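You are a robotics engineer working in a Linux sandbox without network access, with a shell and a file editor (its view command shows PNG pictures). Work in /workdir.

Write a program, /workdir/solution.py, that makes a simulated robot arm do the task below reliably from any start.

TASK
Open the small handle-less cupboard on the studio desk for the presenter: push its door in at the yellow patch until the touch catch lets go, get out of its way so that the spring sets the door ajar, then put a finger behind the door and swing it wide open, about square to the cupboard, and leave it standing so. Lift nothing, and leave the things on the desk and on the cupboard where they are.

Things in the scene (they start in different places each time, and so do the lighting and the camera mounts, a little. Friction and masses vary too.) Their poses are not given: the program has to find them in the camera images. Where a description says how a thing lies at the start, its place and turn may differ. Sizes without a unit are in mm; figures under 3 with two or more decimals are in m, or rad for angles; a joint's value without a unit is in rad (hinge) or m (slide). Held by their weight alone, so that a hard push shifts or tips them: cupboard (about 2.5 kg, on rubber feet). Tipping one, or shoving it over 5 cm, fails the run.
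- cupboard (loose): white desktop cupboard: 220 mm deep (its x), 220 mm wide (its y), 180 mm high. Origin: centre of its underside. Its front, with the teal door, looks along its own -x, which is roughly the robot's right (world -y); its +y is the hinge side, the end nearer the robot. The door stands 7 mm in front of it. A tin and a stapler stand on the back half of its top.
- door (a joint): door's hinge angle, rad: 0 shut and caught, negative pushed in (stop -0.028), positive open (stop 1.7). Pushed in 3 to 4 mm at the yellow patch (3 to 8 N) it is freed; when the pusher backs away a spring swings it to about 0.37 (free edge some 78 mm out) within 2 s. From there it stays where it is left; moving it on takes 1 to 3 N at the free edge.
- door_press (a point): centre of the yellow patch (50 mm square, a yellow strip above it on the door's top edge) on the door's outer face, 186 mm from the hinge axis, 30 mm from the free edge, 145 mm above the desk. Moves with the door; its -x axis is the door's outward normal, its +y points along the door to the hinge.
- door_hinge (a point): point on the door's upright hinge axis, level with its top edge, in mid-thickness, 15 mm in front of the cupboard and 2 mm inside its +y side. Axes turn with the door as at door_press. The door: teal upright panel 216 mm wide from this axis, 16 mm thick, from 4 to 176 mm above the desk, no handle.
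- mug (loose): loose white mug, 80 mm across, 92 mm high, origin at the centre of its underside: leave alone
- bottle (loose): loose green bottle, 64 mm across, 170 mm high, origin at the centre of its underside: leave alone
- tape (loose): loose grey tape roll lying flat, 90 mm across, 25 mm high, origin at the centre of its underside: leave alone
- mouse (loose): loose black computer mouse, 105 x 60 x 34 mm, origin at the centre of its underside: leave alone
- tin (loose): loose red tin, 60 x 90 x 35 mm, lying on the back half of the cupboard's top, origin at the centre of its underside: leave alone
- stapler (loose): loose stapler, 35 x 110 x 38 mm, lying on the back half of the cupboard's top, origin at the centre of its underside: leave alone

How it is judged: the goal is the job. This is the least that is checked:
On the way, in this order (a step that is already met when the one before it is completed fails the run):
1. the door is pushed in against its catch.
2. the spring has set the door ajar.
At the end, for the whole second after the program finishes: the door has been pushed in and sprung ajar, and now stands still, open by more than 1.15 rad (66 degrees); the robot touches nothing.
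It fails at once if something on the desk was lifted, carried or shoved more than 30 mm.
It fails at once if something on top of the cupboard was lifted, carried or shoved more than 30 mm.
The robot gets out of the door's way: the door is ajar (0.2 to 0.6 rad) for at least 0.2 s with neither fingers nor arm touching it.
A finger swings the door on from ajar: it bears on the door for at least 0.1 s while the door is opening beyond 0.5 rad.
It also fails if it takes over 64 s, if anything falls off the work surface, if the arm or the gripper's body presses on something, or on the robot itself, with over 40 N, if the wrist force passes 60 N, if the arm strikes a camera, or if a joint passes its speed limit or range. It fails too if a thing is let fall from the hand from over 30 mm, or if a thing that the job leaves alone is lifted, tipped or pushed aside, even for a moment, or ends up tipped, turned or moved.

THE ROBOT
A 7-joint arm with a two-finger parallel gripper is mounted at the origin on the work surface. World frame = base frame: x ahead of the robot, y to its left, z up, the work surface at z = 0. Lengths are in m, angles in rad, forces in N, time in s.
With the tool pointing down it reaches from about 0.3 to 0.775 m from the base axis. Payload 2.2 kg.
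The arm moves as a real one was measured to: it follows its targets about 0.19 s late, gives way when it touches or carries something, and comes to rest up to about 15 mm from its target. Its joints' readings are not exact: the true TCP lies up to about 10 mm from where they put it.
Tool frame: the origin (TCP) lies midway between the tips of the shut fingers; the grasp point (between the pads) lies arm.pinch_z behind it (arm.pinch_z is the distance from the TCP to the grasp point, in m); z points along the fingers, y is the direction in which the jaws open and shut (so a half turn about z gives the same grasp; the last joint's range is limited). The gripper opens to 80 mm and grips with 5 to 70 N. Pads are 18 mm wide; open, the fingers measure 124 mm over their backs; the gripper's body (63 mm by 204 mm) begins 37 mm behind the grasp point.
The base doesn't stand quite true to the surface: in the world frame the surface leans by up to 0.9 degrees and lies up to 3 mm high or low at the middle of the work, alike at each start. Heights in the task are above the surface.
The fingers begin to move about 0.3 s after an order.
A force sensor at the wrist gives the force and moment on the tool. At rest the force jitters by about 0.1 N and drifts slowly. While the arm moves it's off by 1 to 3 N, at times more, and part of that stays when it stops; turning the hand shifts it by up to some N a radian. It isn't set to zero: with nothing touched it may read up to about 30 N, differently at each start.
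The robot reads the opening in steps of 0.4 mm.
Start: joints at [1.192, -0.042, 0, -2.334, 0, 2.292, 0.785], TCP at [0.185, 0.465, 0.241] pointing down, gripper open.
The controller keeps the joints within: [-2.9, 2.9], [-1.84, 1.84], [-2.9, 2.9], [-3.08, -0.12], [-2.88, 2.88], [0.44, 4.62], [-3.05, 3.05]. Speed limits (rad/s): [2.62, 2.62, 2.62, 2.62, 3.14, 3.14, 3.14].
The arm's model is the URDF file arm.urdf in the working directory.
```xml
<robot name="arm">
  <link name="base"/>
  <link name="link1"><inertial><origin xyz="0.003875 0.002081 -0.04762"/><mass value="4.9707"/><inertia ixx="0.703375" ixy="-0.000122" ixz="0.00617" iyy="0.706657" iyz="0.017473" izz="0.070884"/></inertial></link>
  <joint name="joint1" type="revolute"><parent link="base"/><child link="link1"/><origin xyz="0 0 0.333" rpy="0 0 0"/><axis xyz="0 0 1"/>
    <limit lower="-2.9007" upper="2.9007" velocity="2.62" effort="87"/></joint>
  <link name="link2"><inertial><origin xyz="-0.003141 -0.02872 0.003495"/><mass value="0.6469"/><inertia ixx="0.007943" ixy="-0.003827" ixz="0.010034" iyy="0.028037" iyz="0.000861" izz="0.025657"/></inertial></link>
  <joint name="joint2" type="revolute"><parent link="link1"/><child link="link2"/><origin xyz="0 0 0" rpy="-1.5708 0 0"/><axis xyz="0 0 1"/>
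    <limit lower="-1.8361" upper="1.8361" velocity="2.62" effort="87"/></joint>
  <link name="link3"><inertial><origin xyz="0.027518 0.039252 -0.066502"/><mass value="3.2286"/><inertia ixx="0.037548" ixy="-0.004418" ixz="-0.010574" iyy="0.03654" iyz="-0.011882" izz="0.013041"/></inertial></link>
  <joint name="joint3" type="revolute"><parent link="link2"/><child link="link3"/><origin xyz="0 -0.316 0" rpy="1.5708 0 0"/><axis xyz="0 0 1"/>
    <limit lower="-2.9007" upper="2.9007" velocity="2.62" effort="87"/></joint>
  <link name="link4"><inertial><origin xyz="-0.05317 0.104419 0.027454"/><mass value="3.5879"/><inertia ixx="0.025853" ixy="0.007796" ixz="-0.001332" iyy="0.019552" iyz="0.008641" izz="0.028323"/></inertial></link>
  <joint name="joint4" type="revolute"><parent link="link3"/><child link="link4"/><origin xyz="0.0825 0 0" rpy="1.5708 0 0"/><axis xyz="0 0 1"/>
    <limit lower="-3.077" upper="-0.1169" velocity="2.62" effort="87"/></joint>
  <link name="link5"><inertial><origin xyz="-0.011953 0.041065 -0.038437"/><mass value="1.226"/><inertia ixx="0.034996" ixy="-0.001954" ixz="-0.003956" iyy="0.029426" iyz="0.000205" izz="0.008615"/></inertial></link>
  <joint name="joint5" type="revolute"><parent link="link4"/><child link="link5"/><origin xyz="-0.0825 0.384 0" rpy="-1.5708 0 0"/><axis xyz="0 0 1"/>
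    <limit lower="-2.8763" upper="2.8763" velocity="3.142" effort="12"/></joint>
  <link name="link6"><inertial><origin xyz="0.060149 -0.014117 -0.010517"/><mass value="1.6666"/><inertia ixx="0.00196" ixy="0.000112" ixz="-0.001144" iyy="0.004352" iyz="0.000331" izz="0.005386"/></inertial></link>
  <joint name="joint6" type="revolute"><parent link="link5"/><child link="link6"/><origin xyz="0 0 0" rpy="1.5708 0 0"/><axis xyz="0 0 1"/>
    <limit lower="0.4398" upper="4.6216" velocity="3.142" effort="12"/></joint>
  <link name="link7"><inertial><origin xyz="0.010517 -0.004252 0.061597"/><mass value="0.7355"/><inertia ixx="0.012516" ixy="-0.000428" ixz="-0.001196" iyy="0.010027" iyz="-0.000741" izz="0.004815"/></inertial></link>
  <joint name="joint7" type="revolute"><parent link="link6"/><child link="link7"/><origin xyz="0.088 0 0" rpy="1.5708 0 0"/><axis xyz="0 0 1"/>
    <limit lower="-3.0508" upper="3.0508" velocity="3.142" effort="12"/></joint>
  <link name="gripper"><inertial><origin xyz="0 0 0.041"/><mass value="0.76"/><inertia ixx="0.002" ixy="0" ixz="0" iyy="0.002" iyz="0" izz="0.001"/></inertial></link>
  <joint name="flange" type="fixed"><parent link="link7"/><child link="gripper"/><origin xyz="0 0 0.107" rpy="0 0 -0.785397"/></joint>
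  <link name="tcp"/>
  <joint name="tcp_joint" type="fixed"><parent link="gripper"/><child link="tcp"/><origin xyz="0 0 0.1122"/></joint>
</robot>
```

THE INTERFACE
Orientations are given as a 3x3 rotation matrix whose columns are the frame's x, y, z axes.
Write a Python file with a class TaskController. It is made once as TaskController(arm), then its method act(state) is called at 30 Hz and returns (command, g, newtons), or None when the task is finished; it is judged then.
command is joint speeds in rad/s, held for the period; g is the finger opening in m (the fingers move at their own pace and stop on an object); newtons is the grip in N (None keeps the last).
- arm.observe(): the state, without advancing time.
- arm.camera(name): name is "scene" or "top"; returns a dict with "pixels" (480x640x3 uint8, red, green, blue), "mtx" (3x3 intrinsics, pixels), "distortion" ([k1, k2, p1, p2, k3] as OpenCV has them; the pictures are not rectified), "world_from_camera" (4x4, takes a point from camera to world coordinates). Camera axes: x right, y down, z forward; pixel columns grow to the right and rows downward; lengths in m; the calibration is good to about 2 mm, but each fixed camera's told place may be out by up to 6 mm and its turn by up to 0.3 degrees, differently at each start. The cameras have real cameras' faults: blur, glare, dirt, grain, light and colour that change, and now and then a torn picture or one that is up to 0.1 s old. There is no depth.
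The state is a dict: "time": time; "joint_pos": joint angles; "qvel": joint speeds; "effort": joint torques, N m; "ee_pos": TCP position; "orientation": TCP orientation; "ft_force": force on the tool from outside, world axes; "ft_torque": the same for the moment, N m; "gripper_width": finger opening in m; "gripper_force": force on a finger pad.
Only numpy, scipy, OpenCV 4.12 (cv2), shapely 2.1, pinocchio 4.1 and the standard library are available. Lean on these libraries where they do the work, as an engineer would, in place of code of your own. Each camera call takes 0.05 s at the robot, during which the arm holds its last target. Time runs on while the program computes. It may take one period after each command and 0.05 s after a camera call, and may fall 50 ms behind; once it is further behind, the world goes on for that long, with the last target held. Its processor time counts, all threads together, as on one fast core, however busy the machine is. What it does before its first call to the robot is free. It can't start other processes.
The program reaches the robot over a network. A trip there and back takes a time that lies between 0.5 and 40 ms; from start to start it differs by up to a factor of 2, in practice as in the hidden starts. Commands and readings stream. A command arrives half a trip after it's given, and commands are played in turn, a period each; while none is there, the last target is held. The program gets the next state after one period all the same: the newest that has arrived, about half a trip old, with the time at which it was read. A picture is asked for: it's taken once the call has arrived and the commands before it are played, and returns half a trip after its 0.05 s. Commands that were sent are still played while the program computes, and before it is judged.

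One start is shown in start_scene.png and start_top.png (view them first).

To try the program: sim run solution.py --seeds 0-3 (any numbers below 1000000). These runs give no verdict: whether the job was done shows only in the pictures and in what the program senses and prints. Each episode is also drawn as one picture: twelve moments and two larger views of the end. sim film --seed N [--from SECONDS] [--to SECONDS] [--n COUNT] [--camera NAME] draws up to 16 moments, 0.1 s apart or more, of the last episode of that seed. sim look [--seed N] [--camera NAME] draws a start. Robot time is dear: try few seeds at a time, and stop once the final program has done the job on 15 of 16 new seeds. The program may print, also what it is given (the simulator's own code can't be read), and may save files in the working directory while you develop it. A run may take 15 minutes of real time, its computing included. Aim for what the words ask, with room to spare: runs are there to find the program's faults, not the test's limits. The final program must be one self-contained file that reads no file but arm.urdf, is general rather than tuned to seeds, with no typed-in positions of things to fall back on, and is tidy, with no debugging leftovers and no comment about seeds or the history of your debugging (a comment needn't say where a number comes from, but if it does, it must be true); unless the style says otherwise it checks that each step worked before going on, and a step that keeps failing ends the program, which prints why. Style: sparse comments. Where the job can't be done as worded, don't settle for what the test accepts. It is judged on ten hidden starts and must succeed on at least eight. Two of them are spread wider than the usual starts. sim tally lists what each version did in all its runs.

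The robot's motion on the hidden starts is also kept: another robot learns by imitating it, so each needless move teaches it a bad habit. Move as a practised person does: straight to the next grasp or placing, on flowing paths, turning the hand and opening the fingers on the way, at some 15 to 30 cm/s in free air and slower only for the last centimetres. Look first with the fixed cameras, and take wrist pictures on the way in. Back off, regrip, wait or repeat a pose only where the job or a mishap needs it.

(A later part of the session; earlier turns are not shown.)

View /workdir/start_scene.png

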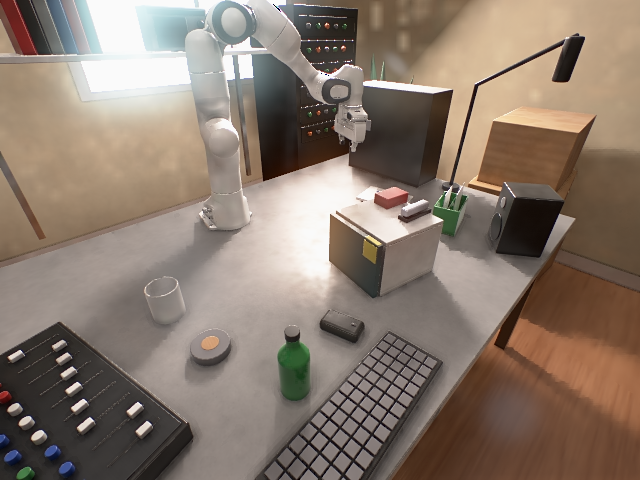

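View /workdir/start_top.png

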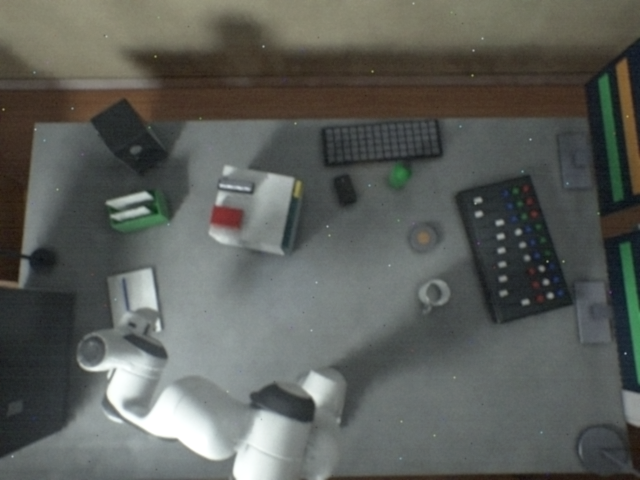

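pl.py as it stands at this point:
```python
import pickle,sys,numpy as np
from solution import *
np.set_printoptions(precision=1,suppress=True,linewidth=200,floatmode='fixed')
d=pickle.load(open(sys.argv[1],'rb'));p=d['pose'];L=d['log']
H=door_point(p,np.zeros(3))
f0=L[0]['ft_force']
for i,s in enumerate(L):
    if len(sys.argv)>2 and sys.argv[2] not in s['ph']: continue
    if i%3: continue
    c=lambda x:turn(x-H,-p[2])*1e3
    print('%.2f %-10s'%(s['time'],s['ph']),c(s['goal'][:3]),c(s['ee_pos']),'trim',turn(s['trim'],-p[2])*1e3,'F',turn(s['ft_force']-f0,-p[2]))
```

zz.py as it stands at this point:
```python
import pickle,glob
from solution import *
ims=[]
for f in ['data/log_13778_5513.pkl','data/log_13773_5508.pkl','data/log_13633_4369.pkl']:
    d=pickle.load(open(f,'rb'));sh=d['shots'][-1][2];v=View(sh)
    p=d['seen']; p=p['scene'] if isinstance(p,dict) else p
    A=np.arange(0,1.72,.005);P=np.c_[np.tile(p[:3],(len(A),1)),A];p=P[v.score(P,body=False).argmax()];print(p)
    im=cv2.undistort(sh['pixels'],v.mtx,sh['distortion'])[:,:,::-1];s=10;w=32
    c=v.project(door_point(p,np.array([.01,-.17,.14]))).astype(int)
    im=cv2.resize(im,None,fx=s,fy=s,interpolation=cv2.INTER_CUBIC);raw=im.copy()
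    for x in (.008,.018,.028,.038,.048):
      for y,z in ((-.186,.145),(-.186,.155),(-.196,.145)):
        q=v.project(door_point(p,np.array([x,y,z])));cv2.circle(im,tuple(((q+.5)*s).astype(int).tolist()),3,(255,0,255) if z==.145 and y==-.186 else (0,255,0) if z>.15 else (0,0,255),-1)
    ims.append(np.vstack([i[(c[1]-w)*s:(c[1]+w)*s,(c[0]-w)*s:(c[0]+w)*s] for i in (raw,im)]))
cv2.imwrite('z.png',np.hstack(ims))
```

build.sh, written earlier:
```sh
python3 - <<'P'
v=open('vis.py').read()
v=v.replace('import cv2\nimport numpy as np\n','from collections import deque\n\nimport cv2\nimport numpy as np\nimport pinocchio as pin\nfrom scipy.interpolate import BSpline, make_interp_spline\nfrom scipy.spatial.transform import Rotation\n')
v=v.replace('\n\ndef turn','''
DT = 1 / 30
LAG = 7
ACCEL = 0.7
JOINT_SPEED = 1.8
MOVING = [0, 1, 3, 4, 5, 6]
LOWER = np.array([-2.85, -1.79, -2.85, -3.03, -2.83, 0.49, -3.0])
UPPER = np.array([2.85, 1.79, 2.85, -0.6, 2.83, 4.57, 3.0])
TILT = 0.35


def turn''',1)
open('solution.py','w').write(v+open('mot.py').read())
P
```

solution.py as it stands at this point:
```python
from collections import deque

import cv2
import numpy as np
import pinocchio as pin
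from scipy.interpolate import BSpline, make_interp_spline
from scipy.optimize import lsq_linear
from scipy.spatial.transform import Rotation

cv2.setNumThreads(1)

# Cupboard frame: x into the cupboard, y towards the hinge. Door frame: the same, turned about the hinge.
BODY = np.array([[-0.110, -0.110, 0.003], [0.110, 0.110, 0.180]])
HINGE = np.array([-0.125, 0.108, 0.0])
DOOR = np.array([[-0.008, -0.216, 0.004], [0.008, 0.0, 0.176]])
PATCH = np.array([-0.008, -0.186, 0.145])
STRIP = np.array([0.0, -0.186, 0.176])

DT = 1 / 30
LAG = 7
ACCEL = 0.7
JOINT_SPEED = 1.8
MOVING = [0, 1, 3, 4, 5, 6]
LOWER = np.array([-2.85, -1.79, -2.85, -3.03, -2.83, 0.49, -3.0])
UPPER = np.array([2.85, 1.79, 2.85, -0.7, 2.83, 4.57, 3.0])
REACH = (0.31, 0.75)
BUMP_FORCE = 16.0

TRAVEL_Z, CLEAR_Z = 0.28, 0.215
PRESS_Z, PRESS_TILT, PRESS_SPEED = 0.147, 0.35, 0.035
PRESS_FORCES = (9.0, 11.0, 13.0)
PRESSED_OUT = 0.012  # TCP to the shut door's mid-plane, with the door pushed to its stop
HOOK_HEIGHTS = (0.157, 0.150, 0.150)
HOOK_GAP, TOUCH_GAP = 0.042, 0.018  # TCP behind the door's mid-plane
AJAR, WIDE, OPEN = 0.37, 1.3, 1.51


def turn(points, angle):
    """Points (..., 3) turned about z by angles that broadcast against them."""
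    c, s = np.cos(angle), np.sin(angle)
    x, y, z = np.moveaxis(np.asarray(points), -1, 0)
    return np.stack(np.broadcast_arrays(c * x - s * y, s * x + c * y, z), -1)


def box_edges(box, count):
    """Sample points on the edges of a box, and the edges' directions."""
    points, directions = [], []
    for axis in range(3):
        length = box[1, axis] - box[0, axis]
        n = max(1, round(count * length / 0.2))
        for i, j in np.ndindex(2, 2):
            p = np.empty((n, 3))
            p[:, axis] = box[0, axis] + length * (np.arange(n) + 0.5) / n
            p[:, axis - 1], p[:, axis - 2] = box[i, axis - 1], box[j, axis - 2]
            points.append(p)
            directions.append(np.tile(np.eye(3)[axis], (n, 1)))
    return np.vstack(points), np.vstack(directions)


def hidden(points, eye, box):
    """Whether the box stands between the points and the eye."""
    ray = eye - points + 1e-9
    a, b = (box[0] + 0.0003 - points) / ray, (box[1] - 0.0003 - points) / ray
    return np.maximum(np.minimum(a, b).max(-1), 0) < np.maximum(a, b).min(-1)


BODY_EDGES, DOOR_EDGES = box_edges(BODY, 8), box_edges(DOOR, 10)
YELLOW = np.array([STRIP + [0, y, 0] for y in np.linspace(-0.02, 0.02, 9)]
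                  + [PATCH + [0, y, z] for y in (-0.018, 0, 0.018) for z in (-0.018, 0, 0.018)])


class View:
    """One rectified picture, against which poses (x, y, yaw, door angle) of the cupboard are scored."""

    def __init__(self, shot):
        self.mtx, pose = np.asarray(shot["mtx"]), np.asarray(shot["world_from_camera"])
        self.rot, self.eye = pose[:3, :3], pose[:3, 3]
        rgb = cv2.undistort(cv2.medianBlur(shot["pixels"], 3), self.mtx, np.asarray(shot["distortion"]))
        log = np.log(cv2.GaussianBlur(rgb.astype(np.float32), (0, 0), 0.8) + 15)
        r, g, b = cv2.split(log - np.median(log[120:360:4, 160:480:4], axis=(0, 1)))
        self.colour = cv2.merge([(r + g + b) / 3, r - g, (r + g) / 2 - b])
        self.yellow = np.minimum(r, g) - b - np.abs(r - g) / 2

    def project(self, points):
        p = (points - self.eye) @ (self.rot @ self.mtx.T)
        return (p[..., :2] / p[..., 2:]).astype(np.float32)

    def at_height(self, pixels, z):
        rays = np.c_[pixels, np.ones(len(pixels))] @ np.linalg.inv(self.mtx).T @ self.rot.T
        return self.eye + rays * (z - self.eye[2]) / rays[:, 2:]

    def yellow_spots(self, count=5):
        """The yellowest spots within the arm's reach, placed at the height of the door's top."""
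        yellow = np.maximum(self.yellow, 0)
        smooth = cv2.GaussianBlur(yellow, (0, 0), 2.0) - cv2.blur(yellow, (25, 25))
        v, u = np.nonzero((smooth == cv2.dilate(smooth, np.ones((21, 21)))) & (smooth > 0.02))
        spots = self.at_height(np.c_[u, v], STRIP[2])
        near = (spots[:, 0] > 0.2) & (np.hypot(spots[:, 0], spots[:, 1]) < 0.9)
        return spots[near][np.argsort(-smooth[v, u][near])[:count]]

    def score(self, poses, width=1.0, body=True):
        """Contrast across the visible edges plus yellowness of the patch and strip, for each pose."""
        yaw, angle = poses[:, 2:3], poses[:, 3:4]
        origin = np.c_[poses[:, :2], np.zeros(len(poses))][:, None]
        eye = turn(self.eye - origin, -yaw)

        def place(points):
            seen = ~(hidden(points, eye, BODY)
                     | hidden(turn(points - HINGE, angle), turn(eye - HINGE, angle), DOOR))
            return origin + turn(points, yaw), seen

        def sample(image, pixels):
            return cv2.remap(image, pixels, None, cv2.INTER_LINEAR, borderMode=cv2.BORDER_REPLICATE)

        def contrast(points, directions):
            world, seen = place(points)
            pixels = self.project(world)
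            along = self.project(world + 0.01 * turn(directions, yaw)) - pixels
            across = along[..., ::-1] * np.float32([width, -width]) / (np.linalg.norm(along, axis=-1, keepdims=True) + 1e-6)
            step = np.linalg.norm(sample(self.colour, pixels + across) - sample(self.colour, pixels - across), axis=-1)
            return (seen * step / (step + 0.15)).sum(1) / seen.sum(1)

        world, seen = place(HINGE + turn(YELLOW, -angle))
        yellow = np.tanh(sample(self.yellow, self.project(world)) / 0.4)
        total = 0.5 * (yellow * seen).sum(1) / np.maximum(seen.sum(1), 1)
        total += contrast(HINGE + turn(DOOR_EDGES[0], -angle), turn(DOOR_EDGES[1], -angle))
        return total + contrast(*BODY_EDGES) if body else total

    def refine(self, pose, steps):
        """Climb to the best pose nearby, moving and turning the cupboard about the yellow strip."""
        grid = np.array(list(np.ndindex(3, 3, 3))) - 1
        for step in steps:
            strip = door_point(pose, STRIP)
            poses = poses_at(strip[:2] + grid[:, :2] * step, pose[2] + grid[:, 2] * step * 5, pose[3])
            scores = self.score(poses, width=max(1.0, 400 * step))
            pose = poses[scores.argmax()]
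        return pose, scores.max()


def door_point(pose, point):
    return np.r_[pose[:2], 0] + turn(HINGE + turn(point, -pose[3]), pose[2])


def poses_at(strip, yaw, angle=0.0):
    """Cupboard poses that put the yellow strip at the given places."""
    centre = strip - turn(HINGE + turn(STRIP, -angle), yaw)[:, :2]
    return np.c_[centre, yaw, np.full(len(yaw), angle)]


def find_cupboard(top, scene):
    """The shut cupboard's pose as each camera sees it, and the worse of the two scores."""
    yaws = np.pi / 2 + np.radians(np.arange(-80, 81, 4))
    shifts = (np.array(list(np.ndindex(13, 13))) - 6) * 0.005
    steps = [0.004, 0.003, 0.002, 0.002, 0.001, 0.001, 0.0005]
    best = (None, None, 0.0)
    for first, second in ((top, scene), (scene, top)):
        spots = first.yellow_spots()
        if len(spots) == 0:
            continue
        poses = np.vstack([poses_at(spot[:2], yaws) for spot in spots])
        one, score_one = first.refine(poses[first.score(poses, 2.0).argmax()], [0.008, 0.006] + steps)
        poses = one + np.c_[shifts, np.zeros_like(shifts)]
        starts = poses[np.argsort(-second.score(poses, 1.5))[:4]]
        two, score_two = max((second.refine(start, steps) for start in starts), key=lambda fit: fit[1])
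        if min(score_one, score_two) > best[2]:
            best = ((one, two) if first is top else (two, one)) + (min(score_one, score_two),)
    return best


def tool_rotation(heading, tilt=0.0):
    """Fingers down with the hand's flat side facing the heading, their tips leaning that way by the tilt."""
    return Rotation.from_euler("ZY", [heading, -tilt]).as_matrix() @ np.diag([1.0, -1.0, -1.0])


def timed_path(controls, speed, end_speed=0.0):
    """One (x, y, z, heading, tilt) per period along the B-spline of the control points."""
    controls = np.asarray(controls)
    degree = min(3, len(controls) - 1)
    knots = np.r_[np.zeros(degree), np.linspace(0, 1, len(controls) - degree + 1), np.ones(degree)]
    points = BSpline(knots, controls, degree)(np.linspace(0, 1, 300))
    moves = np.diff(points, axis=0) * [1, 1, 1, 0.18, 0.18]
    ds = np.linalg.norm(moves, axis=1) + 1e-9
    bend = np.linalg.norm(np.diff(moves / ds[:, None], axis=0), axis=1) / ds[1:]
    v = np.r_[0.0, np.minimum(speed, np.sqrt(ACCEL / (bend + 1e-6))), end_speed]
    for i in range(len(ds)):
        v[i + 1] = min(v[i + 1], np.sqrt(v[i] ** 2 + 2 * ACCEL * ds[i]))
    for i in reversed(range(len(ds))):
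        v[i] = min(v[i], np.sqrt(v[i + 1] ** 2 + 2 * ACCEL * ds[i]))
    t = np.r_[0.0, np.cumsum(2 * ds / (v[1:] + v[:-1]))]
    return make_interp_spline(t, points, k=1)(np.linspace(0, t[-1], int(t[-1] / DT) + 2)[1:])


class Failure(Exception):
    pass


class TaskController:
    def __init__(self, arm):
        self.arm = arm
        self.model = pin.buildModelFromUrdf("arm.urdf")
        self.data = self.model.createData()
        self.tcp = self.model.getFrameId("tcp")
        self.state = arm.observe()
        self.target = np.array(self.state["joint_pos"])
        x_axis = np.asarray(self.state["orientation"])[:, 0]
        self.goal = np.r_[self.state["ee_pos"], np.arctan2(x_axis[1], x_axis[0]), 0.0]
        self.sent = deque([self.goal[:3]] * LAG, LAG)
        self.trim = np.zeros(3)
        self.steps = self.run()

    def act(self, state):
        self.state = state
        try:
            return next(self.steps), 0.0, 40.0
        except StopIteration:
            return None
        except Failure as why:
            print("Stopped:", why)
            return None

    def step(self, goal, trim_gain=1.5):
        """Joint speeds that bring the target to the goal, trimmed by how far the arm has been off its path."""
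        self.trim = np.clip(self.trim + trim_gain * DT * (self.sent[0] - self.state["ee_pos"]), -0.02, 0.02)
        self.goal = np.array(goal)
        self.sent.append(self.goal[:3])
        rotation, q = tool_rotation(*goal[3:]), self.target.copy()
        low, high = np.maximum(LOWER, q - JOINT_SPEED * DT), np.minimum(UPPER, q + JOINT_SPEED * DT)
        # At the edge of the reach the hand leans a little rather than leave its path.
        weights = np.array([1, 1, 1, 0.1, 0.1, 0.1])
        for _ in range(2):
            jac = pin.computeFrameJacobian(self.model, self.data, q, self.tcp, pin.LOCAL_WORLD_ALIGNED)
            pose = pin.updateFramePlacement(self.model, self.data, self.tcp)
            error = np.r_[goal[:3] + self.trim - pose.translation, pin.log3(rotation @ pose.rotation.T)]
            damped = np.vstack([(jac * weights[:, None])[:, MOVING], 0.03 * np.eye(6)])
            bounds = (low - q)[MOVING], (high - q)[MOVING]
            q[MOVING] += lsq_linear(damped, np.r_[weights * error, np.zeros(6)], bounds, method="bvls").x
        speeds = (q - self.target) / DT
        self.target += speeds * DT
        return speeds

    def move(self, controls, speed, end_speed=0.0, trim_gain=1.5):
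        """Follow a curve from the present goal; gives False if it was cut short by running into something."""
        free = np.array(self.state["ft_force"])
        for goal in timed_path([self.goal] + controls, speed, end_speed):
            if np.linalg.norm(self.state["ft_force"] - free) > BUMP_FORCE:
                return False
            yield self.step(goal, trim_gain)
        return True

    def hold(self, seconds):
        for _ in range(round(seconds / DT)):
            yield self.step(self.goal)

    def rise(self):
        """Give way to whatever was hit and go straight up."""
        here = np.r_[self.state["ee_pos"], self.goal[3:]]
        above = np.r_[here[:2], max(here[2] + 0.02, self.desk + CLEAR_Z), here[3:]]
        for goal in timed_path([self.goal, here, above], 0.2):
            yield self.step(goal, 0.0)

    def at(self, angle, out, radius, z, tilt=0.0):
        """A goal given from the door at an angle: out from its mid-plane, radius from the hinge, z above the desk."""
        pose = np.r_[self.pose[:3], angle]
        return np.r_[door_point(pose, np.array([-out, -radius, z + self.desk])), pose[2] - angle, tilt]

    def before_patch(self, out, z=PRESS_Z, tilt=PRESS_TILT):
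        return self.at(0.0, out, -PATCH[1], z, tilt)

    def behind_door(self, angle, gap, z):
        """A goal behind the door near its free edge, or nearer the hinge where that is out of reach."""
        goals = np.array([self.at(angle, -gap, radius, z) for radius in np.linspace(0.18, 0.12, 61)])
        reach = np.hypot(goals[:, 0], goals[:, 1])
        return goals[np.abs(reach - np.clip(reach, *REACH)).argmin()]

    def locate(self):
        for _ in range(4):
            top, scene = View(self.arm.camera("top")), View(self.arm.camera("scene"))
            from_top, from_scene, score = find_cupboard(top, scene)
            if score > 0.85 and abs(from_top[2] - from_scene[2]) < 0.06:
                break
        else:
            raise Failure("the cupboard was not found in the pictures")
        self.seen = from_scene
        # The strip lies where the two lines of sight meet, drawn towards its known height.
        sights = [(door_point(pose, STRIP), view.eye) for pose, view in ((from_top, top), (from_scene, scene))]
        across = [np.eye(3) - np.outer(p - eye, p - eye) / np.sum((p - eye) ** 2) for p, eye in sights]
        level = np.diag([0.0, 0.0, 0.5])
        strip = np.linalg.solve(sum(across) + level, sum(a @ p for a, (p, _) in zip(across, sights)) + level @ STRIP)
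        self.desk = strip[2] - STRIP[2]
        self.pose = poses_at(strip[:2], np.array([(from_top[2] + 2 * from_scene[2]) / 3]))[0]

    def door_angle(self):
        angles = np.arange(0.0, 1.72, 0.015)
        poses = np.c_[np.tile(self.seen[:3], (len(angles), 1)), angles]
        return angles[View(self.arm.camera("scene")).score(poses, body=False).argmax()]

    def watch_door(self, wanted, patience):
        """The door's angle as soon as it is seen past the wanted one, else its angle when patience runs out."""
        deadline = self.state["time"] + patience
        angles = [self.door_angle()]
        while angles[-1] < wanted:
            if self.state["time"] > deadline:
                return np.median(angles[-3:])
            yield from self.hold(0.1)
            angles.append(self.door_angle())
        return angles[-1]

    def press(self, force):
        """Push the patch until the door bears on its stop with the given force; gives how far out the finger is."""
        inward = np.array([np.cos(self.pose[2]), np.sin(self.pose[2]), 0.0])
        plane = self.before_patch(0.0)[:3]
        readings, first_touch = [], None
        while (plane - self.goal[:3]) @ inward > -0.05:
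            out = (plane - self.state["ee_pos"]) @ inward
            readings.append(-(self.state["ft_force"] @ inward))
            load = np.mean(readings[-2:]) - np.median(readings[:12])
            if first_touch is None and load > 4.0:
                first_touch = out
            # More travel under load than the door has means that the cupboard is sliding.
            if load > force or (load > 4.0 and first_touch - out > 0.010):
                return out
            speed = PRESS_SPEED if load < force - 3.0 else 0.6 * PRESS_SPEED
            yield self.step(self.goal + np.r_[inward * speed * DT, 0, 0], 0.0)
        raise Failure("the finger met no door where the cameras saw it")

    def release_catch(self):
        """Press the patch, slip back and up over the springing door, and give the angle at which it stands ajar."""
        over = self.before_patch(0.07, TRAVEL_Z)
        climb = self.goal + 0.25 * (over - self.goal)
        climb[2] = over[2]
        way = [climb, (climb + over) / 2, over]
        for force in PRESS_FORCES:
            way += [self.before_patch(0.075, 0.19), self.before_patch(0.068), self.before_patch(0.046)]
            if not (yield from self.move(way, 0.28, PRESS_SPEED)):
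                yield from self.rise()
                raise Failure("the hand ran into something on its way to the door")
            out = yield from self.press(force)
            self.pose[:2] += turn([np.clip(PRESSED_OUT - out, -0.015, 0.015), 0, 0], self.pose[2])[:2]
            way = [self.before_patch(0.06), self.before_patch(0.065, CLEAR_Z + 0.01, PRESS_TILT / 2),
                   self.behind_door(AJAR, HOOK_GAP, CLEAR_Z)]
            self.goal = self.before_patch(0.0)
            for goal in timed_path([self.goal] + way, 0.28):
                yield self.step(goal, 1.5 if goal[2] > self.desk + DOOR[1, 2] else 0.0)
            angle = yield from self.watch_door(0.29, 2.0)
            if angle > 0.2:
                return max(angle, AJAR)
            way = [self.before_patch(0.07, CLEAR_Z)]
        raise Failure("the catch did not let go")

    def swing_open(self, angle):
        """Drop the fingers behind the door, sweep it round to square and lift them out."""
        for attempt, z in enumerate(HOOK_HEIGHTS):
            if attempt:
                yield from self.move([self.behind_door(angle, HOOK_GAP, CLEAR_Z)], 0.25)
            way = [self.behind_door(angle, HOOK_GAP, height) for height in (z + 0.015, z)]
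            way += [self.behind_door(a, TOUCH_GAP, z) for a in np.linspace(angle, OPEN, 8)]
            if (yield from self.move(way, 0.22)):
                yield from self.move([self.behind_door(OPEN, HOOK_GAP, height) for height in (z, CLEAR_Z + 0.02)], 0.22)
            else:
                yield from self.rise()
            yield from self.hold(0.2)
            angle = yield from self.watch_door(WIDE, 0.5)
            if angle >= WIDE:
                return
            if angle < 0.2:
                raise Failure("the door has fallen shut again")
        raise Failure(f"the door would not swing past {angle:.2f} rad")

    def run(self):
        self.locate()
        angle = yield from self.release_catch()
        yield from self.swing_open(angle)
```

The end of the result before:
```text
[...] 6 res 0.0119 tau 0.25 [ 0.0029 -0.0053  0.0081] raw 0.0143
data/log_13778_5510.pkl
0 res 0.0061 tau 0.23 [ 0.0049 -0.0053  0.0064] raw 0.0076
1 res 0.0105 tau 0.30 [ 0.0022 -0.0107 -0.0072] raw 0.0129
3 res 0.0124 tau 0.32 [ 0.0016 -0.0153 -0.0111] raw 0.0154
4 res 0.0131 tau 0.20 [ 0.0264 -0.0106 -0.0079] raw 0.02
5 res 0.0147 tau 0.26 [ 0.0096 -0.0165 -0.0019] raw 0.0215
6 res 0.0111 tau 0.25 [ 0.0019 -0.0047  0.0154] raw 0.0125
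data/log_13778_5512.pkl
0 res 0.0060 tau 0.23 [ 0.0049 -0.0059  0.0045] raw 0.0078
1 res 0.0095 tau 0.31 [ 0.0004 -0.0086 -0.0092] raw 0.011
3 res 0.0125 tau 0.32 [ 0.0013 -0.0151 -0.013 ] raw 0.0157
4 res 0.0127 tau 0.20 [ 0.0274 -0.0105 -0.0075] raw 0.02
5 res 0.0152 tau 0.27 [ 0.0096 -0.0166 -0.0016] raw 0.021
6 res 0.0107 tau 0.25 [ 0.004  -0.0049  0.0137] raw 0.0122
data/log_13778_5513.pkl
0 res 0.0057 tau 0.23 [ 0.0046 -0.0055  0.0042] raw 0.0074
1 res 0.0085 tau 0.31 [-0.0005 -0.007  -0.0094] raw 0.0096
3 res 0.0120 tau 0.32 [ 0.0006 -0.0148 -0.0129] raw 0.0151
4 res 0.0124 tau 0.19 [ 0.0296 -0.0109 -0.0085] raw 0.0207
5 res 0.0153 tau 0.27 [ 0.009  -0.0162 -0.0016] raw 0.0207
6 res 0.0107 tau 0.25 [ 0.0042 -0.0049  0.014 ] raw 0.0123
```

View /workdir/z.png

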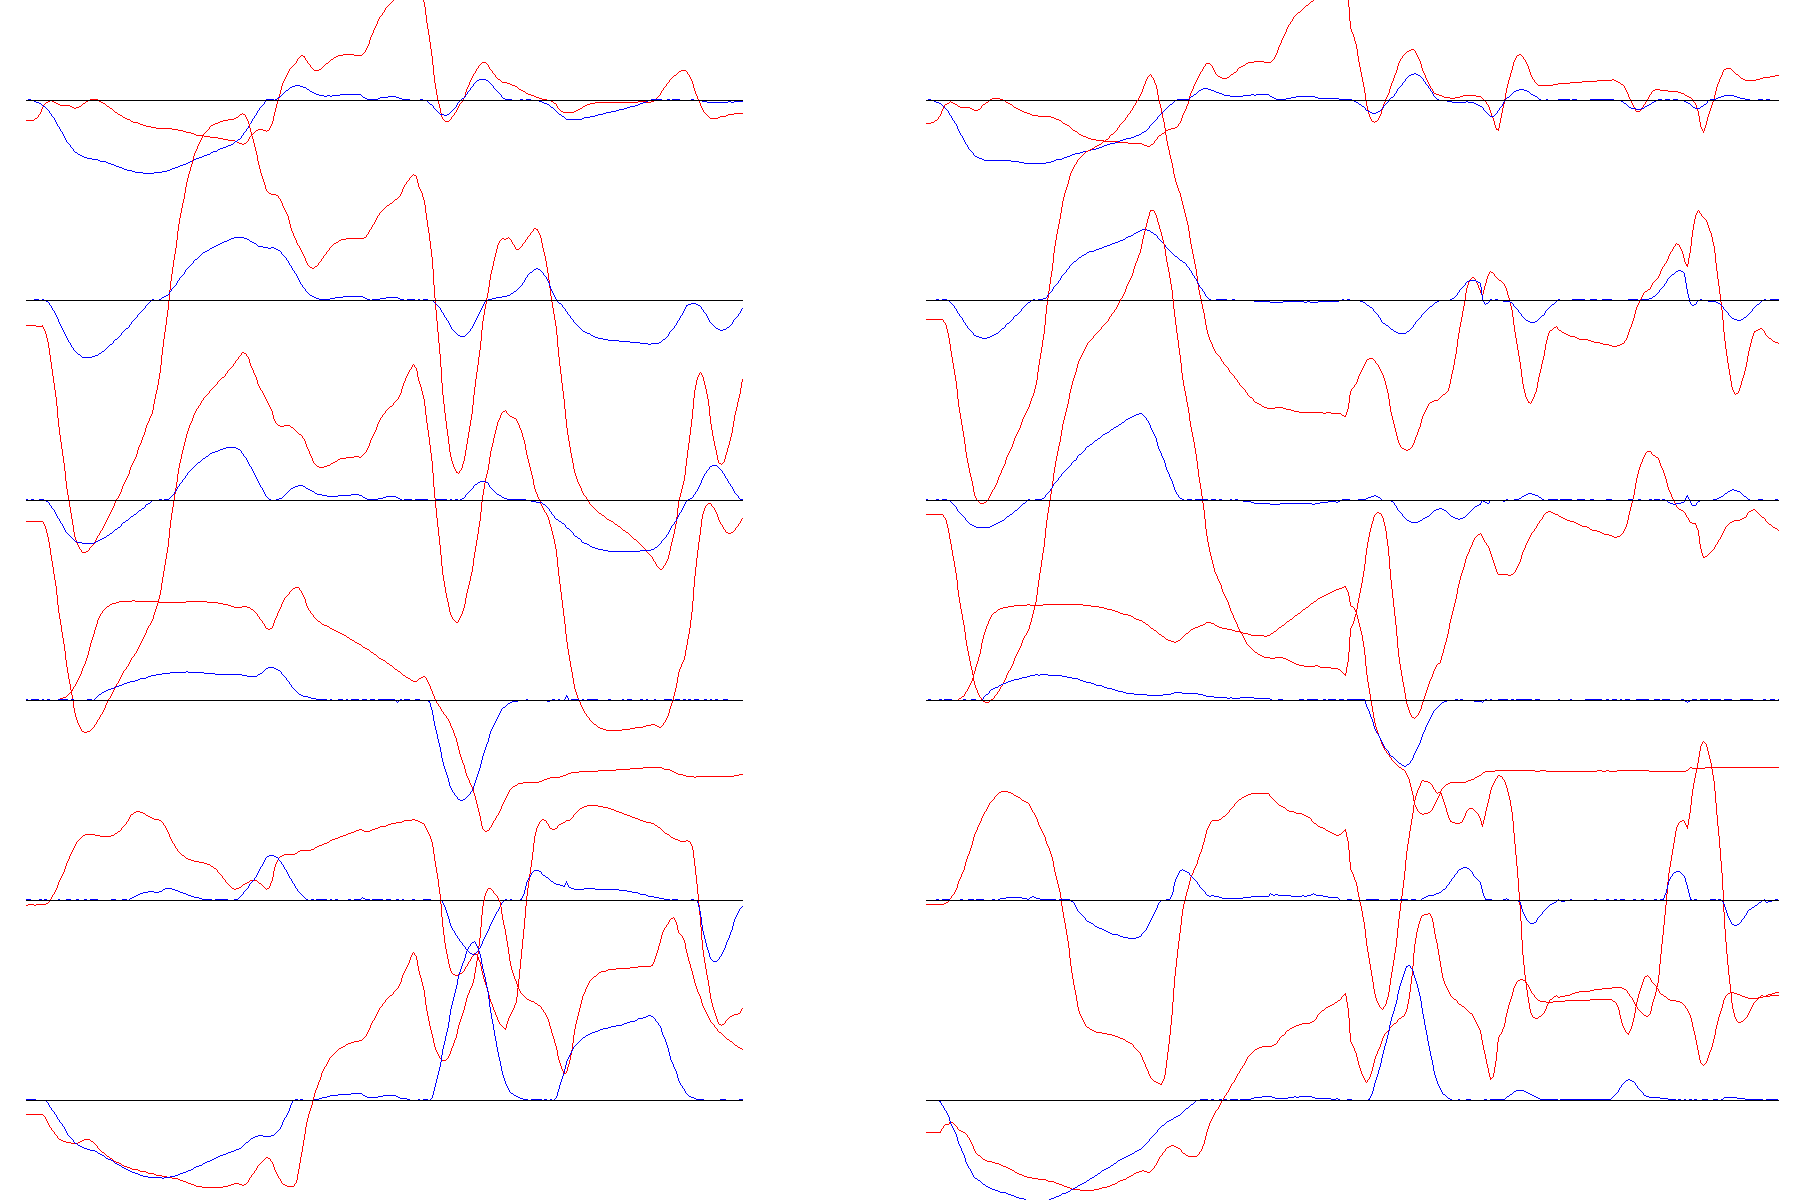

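```bash
cd /workdir; python3 - <<'E'
m=open('mot.py').read()
def R(a,b):
    global m
    assert a in m,a
    m=m.replace(a,b)
R('def timed_path(controls, speed, end_speed=0.0):','def timed_path(controls, speed, end_speed=0.0, accel=0.7):')
R('ACCEL','accel')
R('''    def step(self, goal, trim_gain=1.5):''','''    def step(self, goal, trim_gain=TRIM_GAIN):''')
R('''        self.trim = np.clip(self.trim + trim_gain * DT * (self.sent[0] - self.state["ee_pos"]), -0.02, 0.02)''','''        off_path = self.sent[0] - self.state["ee_pos"]
        self.trim = np.clip(self.trim + np.dot(trim_gain, off_path) * DT, -0.02, 0.02)''')
R('trim_gain=1.5','trim_gain=TRIM_GAIN')
R('0, 0], 0.0)\n        raise','0, 0], sideways_gain)\n        raise')
R('        readings, first_touch','        sideways_gain = TRIM_GAIN * (np.eye(3) - np.outer(inward, inward))\n        readings, first_touch')
R('0.28, PRESS_SPEED)','0.28, PRESS_SPEED, trim_gain=0.0)')
R('''            way = [self.before_patch(0.06), self.before_patch(0.065, CLEAR_Z + 0.01, PRESS_TILT / 2),''','''            way = [self.before_patch(0.085), self.before_patch(0.085, CLEAR_Z + 0.015, PRESS_TILT / 2),''')
R('''            self.goal = self.before_patch(0.0)
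            for goal in timed_path([self.goal] + way, 0.28):
                yield self.step(goal, 1.5 if goal[2] > self.desk + DOOR[1, 2] else 0.0)
''','''            for goal in timed_path([self.goal] + way, 0.28, accel=1.2):
                yield self.step(goal, 0.0)
            yield from self.hold(0.1)
''')
R('''"""A goal behind the door near its free edge, or nearer the hinge where that is out of reach."""''','''"""A goal behind the door beside the striker, or nearer the hinge where that is out of reach."""''')
R('np.linspace(0.18, 0.12, 61)','np.linspace(HOOK_RADIUS, 0.115, 33)')
open('mot.py','w').write(m)
b=open('build.sh').read()
b=b.replace('ACCEL = 0.7','TRIM_GAIN = 1.5').replace('0.042, 0.018','0.035, 0.018').replace('HOOK_HEIGHTS =',"HOOK_RADIUS = 0.147  # clear of the catch's striker, which sticks out behind the patch\nHOOK_HEIGHTS =")
open('build.sh','w').write(b)
E
cat > summ.py <<'E'
import pickle,sys
from solution import *
np.set_printoptions(precision=1,suppress=True,linewidth=200,floatmode='fixed')
for f in sys.argv[1:]:
    d=pickle.load(open(f,'rb'));p=d['pose'];L=d['log'];H=door_point(p,np.zeros(3))
    c=lambda x:turn(x-H-[0,0,d['desk']],-p[2])*1e3
    P=[s for s in L if 'press' in s['ph']];S=[s for s in L if s['ph']=='swing_open/move']
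    ph=[s['ph'] for s in L]
    out=[]
    for t,n,sh in d['shots']:
        if n=='scene' and t>0:
            v=View(sh);A=np.arange(0,1.72,.015);sc=v.score(np.c_[np.tile(d['seen'][:3],(len(A),1)),A],body=False);a=A[sc.argmax()]
            out.append('%.2f(%.2f/%.2f)'%(a,sc.max(),sc[abs(A-a)>.15].max()))
    e=d['seen'].copy();e[3]=a;e2,_=v.refine(e,[.002,.002,.001,.001,.0005])
    F=np.array([s['ft_force']-S[0]['ft_force'] for s in S])
    print(f[9:-4],'yaw %.2f'%p[2],'press',c(P[-1]['ee_pos']),'%.1fs'%(len(P)/30),'swing zmin %.0f'%min(c(s['ee_pos'])[2] for s in S),'Fxy %.1f Fz %.1f'%(np.hypot(*F.T[:2]).max(),F[:,2].max()),'rise' if any('rise' in x for x in ph) else '',' '.join(out),'shift',(e2-e)[:3]*[1e3,1e3,57])
E
sh build.sh; cat solution.py wrap.txt > dev.py; mkdir old; mv data/log* old; sim run dev.py --seeds 1-3,12; python3 summ.py data/log*
```

```text
seed 1: ran (9.97 s, 0.19 s of it while the program computed)
  peaks (forces smoothed over 0.04 s; joint_speed as a share of its limit): {'wrist_N': 10.05, 'joint_speed': 0.5}
  printed:
    log_13868_10926.pkl [0.42965332 0.31586841 2.17430169 0.        ] -0.0023316703049706677
seed 2: ran (10.88 s, 0.2 s of it while the program computed)
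  peaks (forces smoothed over 0.04 s; joint_speed as a share of its limit): {'wrist_N': 9.69, 'joint_speed': 0.51}
  printed:
    log_13868_10931.pkl [0.551444   0.14388359 1.726256   0.        ] 0.003046133038552029
seed 3: ran (10.93 s, 0.19 s of it while the program computed)
  peaks (forces smoothed over 0.04 s; joint_speed as a share of its limit): {'wrist_N': 9.96, 'joint_speed': 0.5}
  printed:
    log_13868_10929.pkl [0.5512995  0.13432767 1.73458933 0.        ] 2.781487620506784e-05
seed 12: ran (10.12 s, 0.17 s of it while the program computed)
  peaks (forces smoothed over 0.04 s; joint_speed as a share of its limit): {'wrist_N': 9.74, 'joint_speed': 0.54}
  printed:
    log_13868_10928.pkl [0.45907905 0.30618346 1.93319551 0.        ] -0.0025489837038929763
seed 1 drawn, picture: /workdir/pics/film_25_1.png
seed 2 drawn, picture: /workdir/pics/film_25_2.png
seed 3 drawn, picture: /workdir/pics/film_25_3.png
seed 12 drawn, picture: /workdir/pics/film_25_12.png
4 run
13868_10926 yaw 2.17 press [ -12.1 -189.4  145.9] 1.4s swing zmin 152 Fxy 5.1 Fz 1.8  0.36(1.09/0.64) 1.48(1.10/0.48) shift [ 0.2 -2.2  0.1]
13868_10928 yaw 1.93 press [ -12.0 -188.9  145.9] 1.5s swing zmin 152 Fxy 5.3 Fz 0.7  0.34(0.72/0.45) 1.48(0.85/0.34) shift [-0.2 -2.7  0.6]
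13868_10929 yaw 1.73 press [ -12.0 -188.6  146.5] 1.7s swing zmin 152 Fxy 4.9 Fz 0.0  0.36(1.02/0.39) 1.48(0.99/0.48) shift [-1.5  2.5  0.0]
13868_10931 yaw 1.73 press [ -12.0 -188.8  146.4] 1.7s swing zmin 153 Fxy 4.0 Fz 1.9  0.36(1.07/0.56) 1.47(0.99/0.61) shift [-0.5  0.0  0.0]
```

```bash
cd /workdir; python3 pl.py data/log_13868_10926.pkl | sed -n '28,125p'; sim film --seed 1 --from 3.6 --to 9.2 --n 16
```

```text
3.00 release_catch/move [ -34.8 -186.0  144.9] [ -55.5 -181.0  164.0] trim [ 0.0 -0.0  0.0] F [-0.1  0.8 -1.4]
3.10 release_catch/press [ -29.8 -186.0  144.7] [ -49.3 -183.0  149.4] trim [-0.0 -0.2  0.1] F [-0.7 -0.2 -1.7]
3.20 release_catch/press [ -26.3 -186.0  144.7] [ -40.9 -184.7  142.7] trim [-0.0 -0.4  0.5] F [-0.4 -1.2 -2.3]
3.30 release_catch/press [ -22.8 -186.0  144.7] [ -33.6 -186.6  141.8] trim [-0.0 -0.4  0.9] F [ 0.9 -0.6 -0.6]
3.40 release_catch/press [ -19.3 -186.0  144.7] [ -29.0 -188.4  142.2] trim [-0.0 -0.2  1.3] F [-0.1 -0.4 -0.0]
3.50 release_catch/press [ -15.8 -186.0  144.7] [ -26.1 -189.4  142.6] trim [-0.0  0.3  1.6] F [ 0.3 -0.3 -0.2]
3.60 release_catch/press [ -12.3 -186.0  144.7] [ -23.8 -189.7  142.9] trim [-0.0  0.9  1.9] F [-0.1 -0.4 -0.8]
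3.70 release_catch/press [  -8.8 -186.0  144.7] [ -21.1 -189.5  143.1] trim [0.0 1.4 2.2] F [-0.2 -0.1 -0.7]
3.80 release_catch/press [  -5.3 -186.0  144.7] [ -18.4 -189.4  143.3] trim [0.0 1.9 2.4] F [-2.7 -0.8 -0.4]
3.90 release_catch/press [  -1.8 -186.0  144.7] [ -17.7 -189.3  143.3] trim [0.0 2.4 2.6] F [-3.1 -0.9 -0.8]
4.00 release_catch/press [   1.7 -186.0  144.7] [ -17.4 -189.3  143.4] trim [0.0 2.9 2.8] F [-4.1 -1.4 -1.0]
4.10 release_catch/press [   5.2 -186.0  144.7] [ -16.4 -189.3  143.4] trim [0.0 3.4 3.0] F [-4.6 -1.6 -1.2]
4.20 release_catch/press [   8.7 -186.0  144.7] [ -14.4 -189.4  143.5] trim [-0.0  3.9  3.1] F [-5.8 -1.7 -1.0]
4.30 release_catch/press [  10.8 -186.0  144.7] [ -12.4 -189.4  143.5] trim [0.0 4.4 3.3] F [-6.7 -2.5 -1.2]
4.40 release_catch/press [  12.9 -186.0  144.7] [ -12.2 -189.4  143.6] trim [0.0 4.9 3.5] F [-7.9 -2.7 -1.4]
4.50 release_catch [  13.5 -186.0  144.7] [ -12.1 -189.4  143.6] trim [0.0 5.3 3.6] F [-8.9 -2.9 -1.4]
4.60 release_catch [   4.2 -186.0  145.0] [ -12.0 -189.4  143.7] trim [0.0 5.3 3.6] F [-9.7 -3.2 -1.7]
4.70 release_catch [ -16.2 -185.9  147.7] [ -12.4 -189.3  143.7] trim [0.0 5.3 3.6] F [-6.7 -3.5 -2.2]
4.80 release_catch [ -41.3 -185.5  156.9] [ -13.5 -189.1  143.8] trim [0.0 5.3 3.6] F [-0.6 -1.7 -0.6]
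4.90 release_catch [ -58.6 -183.9  171.7] [ -18.9 -188.5  145.2] trim [0.0 5.3 3.6] F [ 1.8 -0.5 -0.9]
5.00 release_catch [ -65.1 -180.5  188.0] [ -34.5 -186.8  151.2] trim [0.0 5.3 3.6] F [0.5 0.9 0.1]
5.10 release_catch [ -61.7 -174.8  202.5] [ -54.8 -185.0  163.1] trim [0.0 5.3 3.6] F [-0.4 -0.6 -0.9]
5.20 release_catch [ -49.5 -166.4  212.1] [ -69.5 -183.6  179.4] trim [0.0 5.3 3.6] F [-1.7  0.3  0.2]
5.30 release_catch [ -34.3 -157.5  214.5] [ -72.2 -180.8  196.5] trim [0.0 5.3 3.6] F [-2.5  0.3  1.1]
5.40 release_catch [ -24.0 -151.7  213.4] [ -62.1 -174.8  210.0] trim [0.0 5.3 3.6] F [-1.6  0.7 -0.6]
5.50 release_catch [ -20.5 -149.7  212.7] [ -43.7 -167.9  217.0] trim [0.0 5.3 3.6] F [-0.2  0.5  1.3]
5.60 release_catch/hold [ -20.5 -149.7  212.7] [ -25.8 -160.7  218.2] trim [0.2 6.4 3.0] F [ 2.4 -1.0 -0.4]
5.75 swing_open/move [ -20.5 -149.7  209.2] [ -14.9 -152.8  215.9] trim [-0.6  7.1  2.4] F [ 2.3 -0.8 -0.4]
5.85 swing_open/move [ -20.5 -149.7  198.9] [ -16.3 -149.9  214.0] trim [-1.3  7.3  2.2] F [ 0.3 -0.1  0.1]
5.95 swing_open/move [ -20.6 -149.7  181.9] [ -18.7 -148.0  211.1] trim [-1.7  7.1  2.1] F [ 0.4  0.1 -0.0]
6.05 swing_open/move [ -21.1 -149.5  166.3] [ -20.3 -146.0  205.2] trim [-1.8  6.7  1.9] F [-1.1 -0.1  1.9]
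6.15 swing_open/move [ -23.5 -148.5  157.9] [ -20.7 -144.4  193.5] trim [-1.8  5.9  1.3] F [ 0.1 -0.9  0.4]
6.25 swing_open/move [ -30.7 -145.8  154.9] [ -20.9 -143.2  178.1] trim [-1.8  5.0  0.2] F [ 1.1 -0.8  0.7]
6.35 swing_open/move [ -42.1 -141.7  154.7] [ -22.5 -142.3  164.7] trim [-1.8  4.0 -0.7] F [ 1.1  0.3 -1.4]
6.45 swing_open/move [ -55.0 -136.8  154.7] [ -27.9 -141.0  156.5] trim [-1.8  3.1 -1.0] F [ 0.4 -1.0 -1.6]
6.55 swing_open/move [ -67.5 -131.1  154.7] [ -38.1 -138.5  153.7] trim [-1.8  2.3 -1.0] F [ 2.5 -0.5  0.3]
6.65 swing_open/move [ -79.5 -124.2  154.7] [ -50.9 -135.1  153.6] trim [-1.7  1.8 -0.8] F [ 0.5  1.4 -0.2]
6.75 swing_open/move [ -90.7 -116.2  154.7] [ -64.7 -131.0  153.6] trim [-1.6  1.4 -0.6] F [ 0.8 -0.3  0.6]
6.85 swing_open/move [-101.2 -107.2  154.7] [ -77.9 -126.3  153.3] trim [-1.3  1.2 -0.5] F [ 2.1 -0.4 -0.8]
6.95 swing_open/move [-110.8  -97.3  154.7] [ -89.9 -120.9  152.4] trim [-0.9  1.4 -0.2] F [3.0 1.2 0.9]
7.05 swing_open/move [-119.4  -86.5  154.7] [-100.7 -114.2  151.5] trim [-0.5  1.9  0.3] F [ 1.3 -1.5  0.1]
7.15 swing_open/move [-126.9  -74.9  154.7] [-110.3 -105.7  151.0] trim [-0.0  2.6  0.8] F [ 4.1 -1.6  0.9]
7.25 swing_open/move [-133.3  -62.7  154.7] [-118.9  -95.9  150.8] trim [0.3 3.4 1.4] F [ 0.4 -1.5 -1.0]
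7.35 swing_open/move [-138.5  -49.9  154.7] [-127.1  -84.9  150.6] trim [0.7 4.3 2.0] F [ 1.2  0.1 -0.1]
7.45 swing_open/move [-142.4  -38.3  154.7] [-134.4  -72.9  150.4] trim [1.1 5.2 2.6] F [-0.4 -3.0  0.6]
7.55 swing_open/move [-144.6  -30.6  154.7] [-140.6  -60.1  150.1] trim [1.6 6.1 3.3] F [-1.0 -0.8 -1.6]
7.65 swing_open/move [-145.5  -27.6  154.7] [-145.0  -47.6  150.3] trim [2.2 7.0 4.0] F [-1.1 -0.6 -1.3]
7.75 swing_open/move [-145.5  -28.4  154.8] [-147.2  -37.7  151.3] trim [2.7 7.8 4.5] F [-1.6 -0.2 -0.4]
7.85 swing_open/move [-145.2  -34.4  159.7] [-147.4  -31.5  152.9] trim [3.1 8.4 4.9] F [ 0.1 -1.1 -1.6]
7.95 swing_open/move [-144.9  -39.5  173.5] [-146.6  -30.0  155.3] trim [3.3 8.8 4.9] F [-0.2 -1.3 -0.7]
8.05 swing_open/move [-144.7  -42.5  194.2] [-146.6  -31.6  159.6] trim [3.4 8.9 4.6] F [ 1.2  0.4 -1.5]
8.15 swing_open/move [-144.6  -43.6  213.7] [-146.2  -33.9  168.5] trim [3.6 8.5 4.4] F [-1.2  0.4 -1.1]
8.25 swing_open/move [-144.6  -43.8  226.5] [-145.4  -36.8  184.4] trim [3.8 7.7 4.6] F [ 1.1  1.0 -0.9]
8.35 swing_open/move [-144.6  -43.9  232.2] [-145.1  -39.7  204.7] trim [3.8 7.1 5.1] F [0.9 0.3 0.2]
8.45 swing_open/hold [-144.6  -43.9  232.7] [-144.9  -41.3  222.9] trim [3.9 6.7 5.3] F [-0.5 -1.0  0.7]
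8.55 swing_open/hold [-144.6  -43.9  232.7] [-144.7  -41.6  234.0] trim [3.9 6.3 5.0] F [0.7 0.0 1.0]
picture: /workdir/pics/part_0_1.png
```

View /workdir/pics/part_0_1.png

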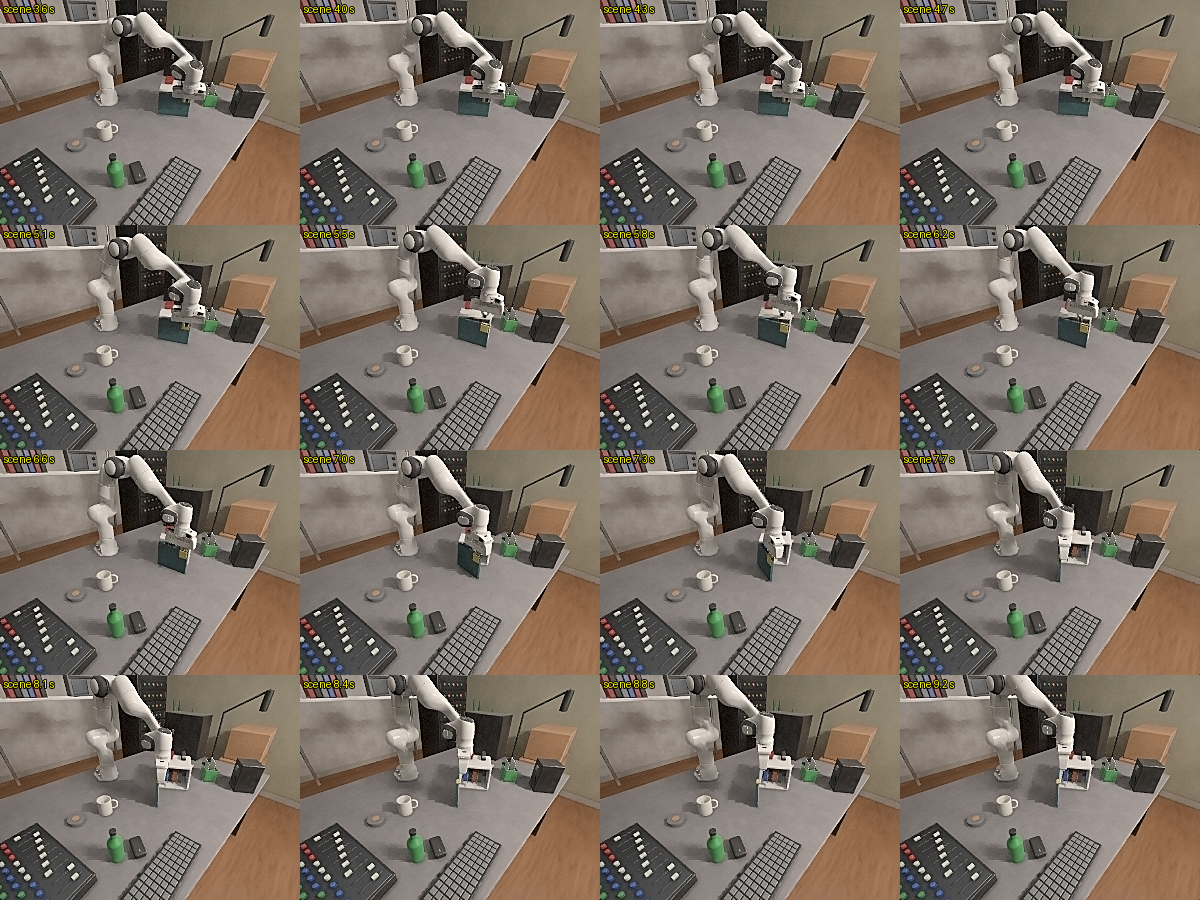

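```bash
cd /workdir; cat > zz.py <<'E'
import pickle,glob
from solution import *
ims=[]
for f in sorted(glob.glob('data/log*'))+['old/log_13773_5508.pkl','old/log_13633_4369.pkl']:
    d=pickle.load(open(f,'rb'));sh=d['shots'][-1][2];v=View(sh);st=d['log'][-1]
    p=d['seen']; p=p['scene'] if isinstance(p,dict) else p
    # shift TCP by (scene-seen minus working pose) so that it shows the believed place relative to the door
    off=door_point(p,STRIP)-door_point(d['pose'],STRIP)-[0,0,d['desk']]
    im=cv2.undistort(sh['pixels'],v.mtx,sh['distortion'])[:,:,::-1];s=8;w=36
    c=v.project(st['ee_pos']).astype(int)
    im=cv2.resize(im,None,fx=s,fy=s,interpolation=cv2.INTER_CUBIC)
    for a in(-1,1):
      for b in (-1,1):
        for P in ([.009*a,.012*b,0],[.0315*a,.09*b,-.0458]):
          q=v.project(st['ee_pos']+off+st['orientation']@P);cv2.circle(im,tuple(((q+.5)*s).astype(int).tolist()),3,(255,0,255),-1)
    ims.append(im[(c[1]-w)*s:(c[1]+w)*s,(c[0]-w)*s:(c[0]+w)*s])
cv2.imwrite('z.png',np.vstack([np.hstack(ims[:3]),np.hstack(ims[3:])]))
E
python3 zz.py
```

View /workdir/z.png

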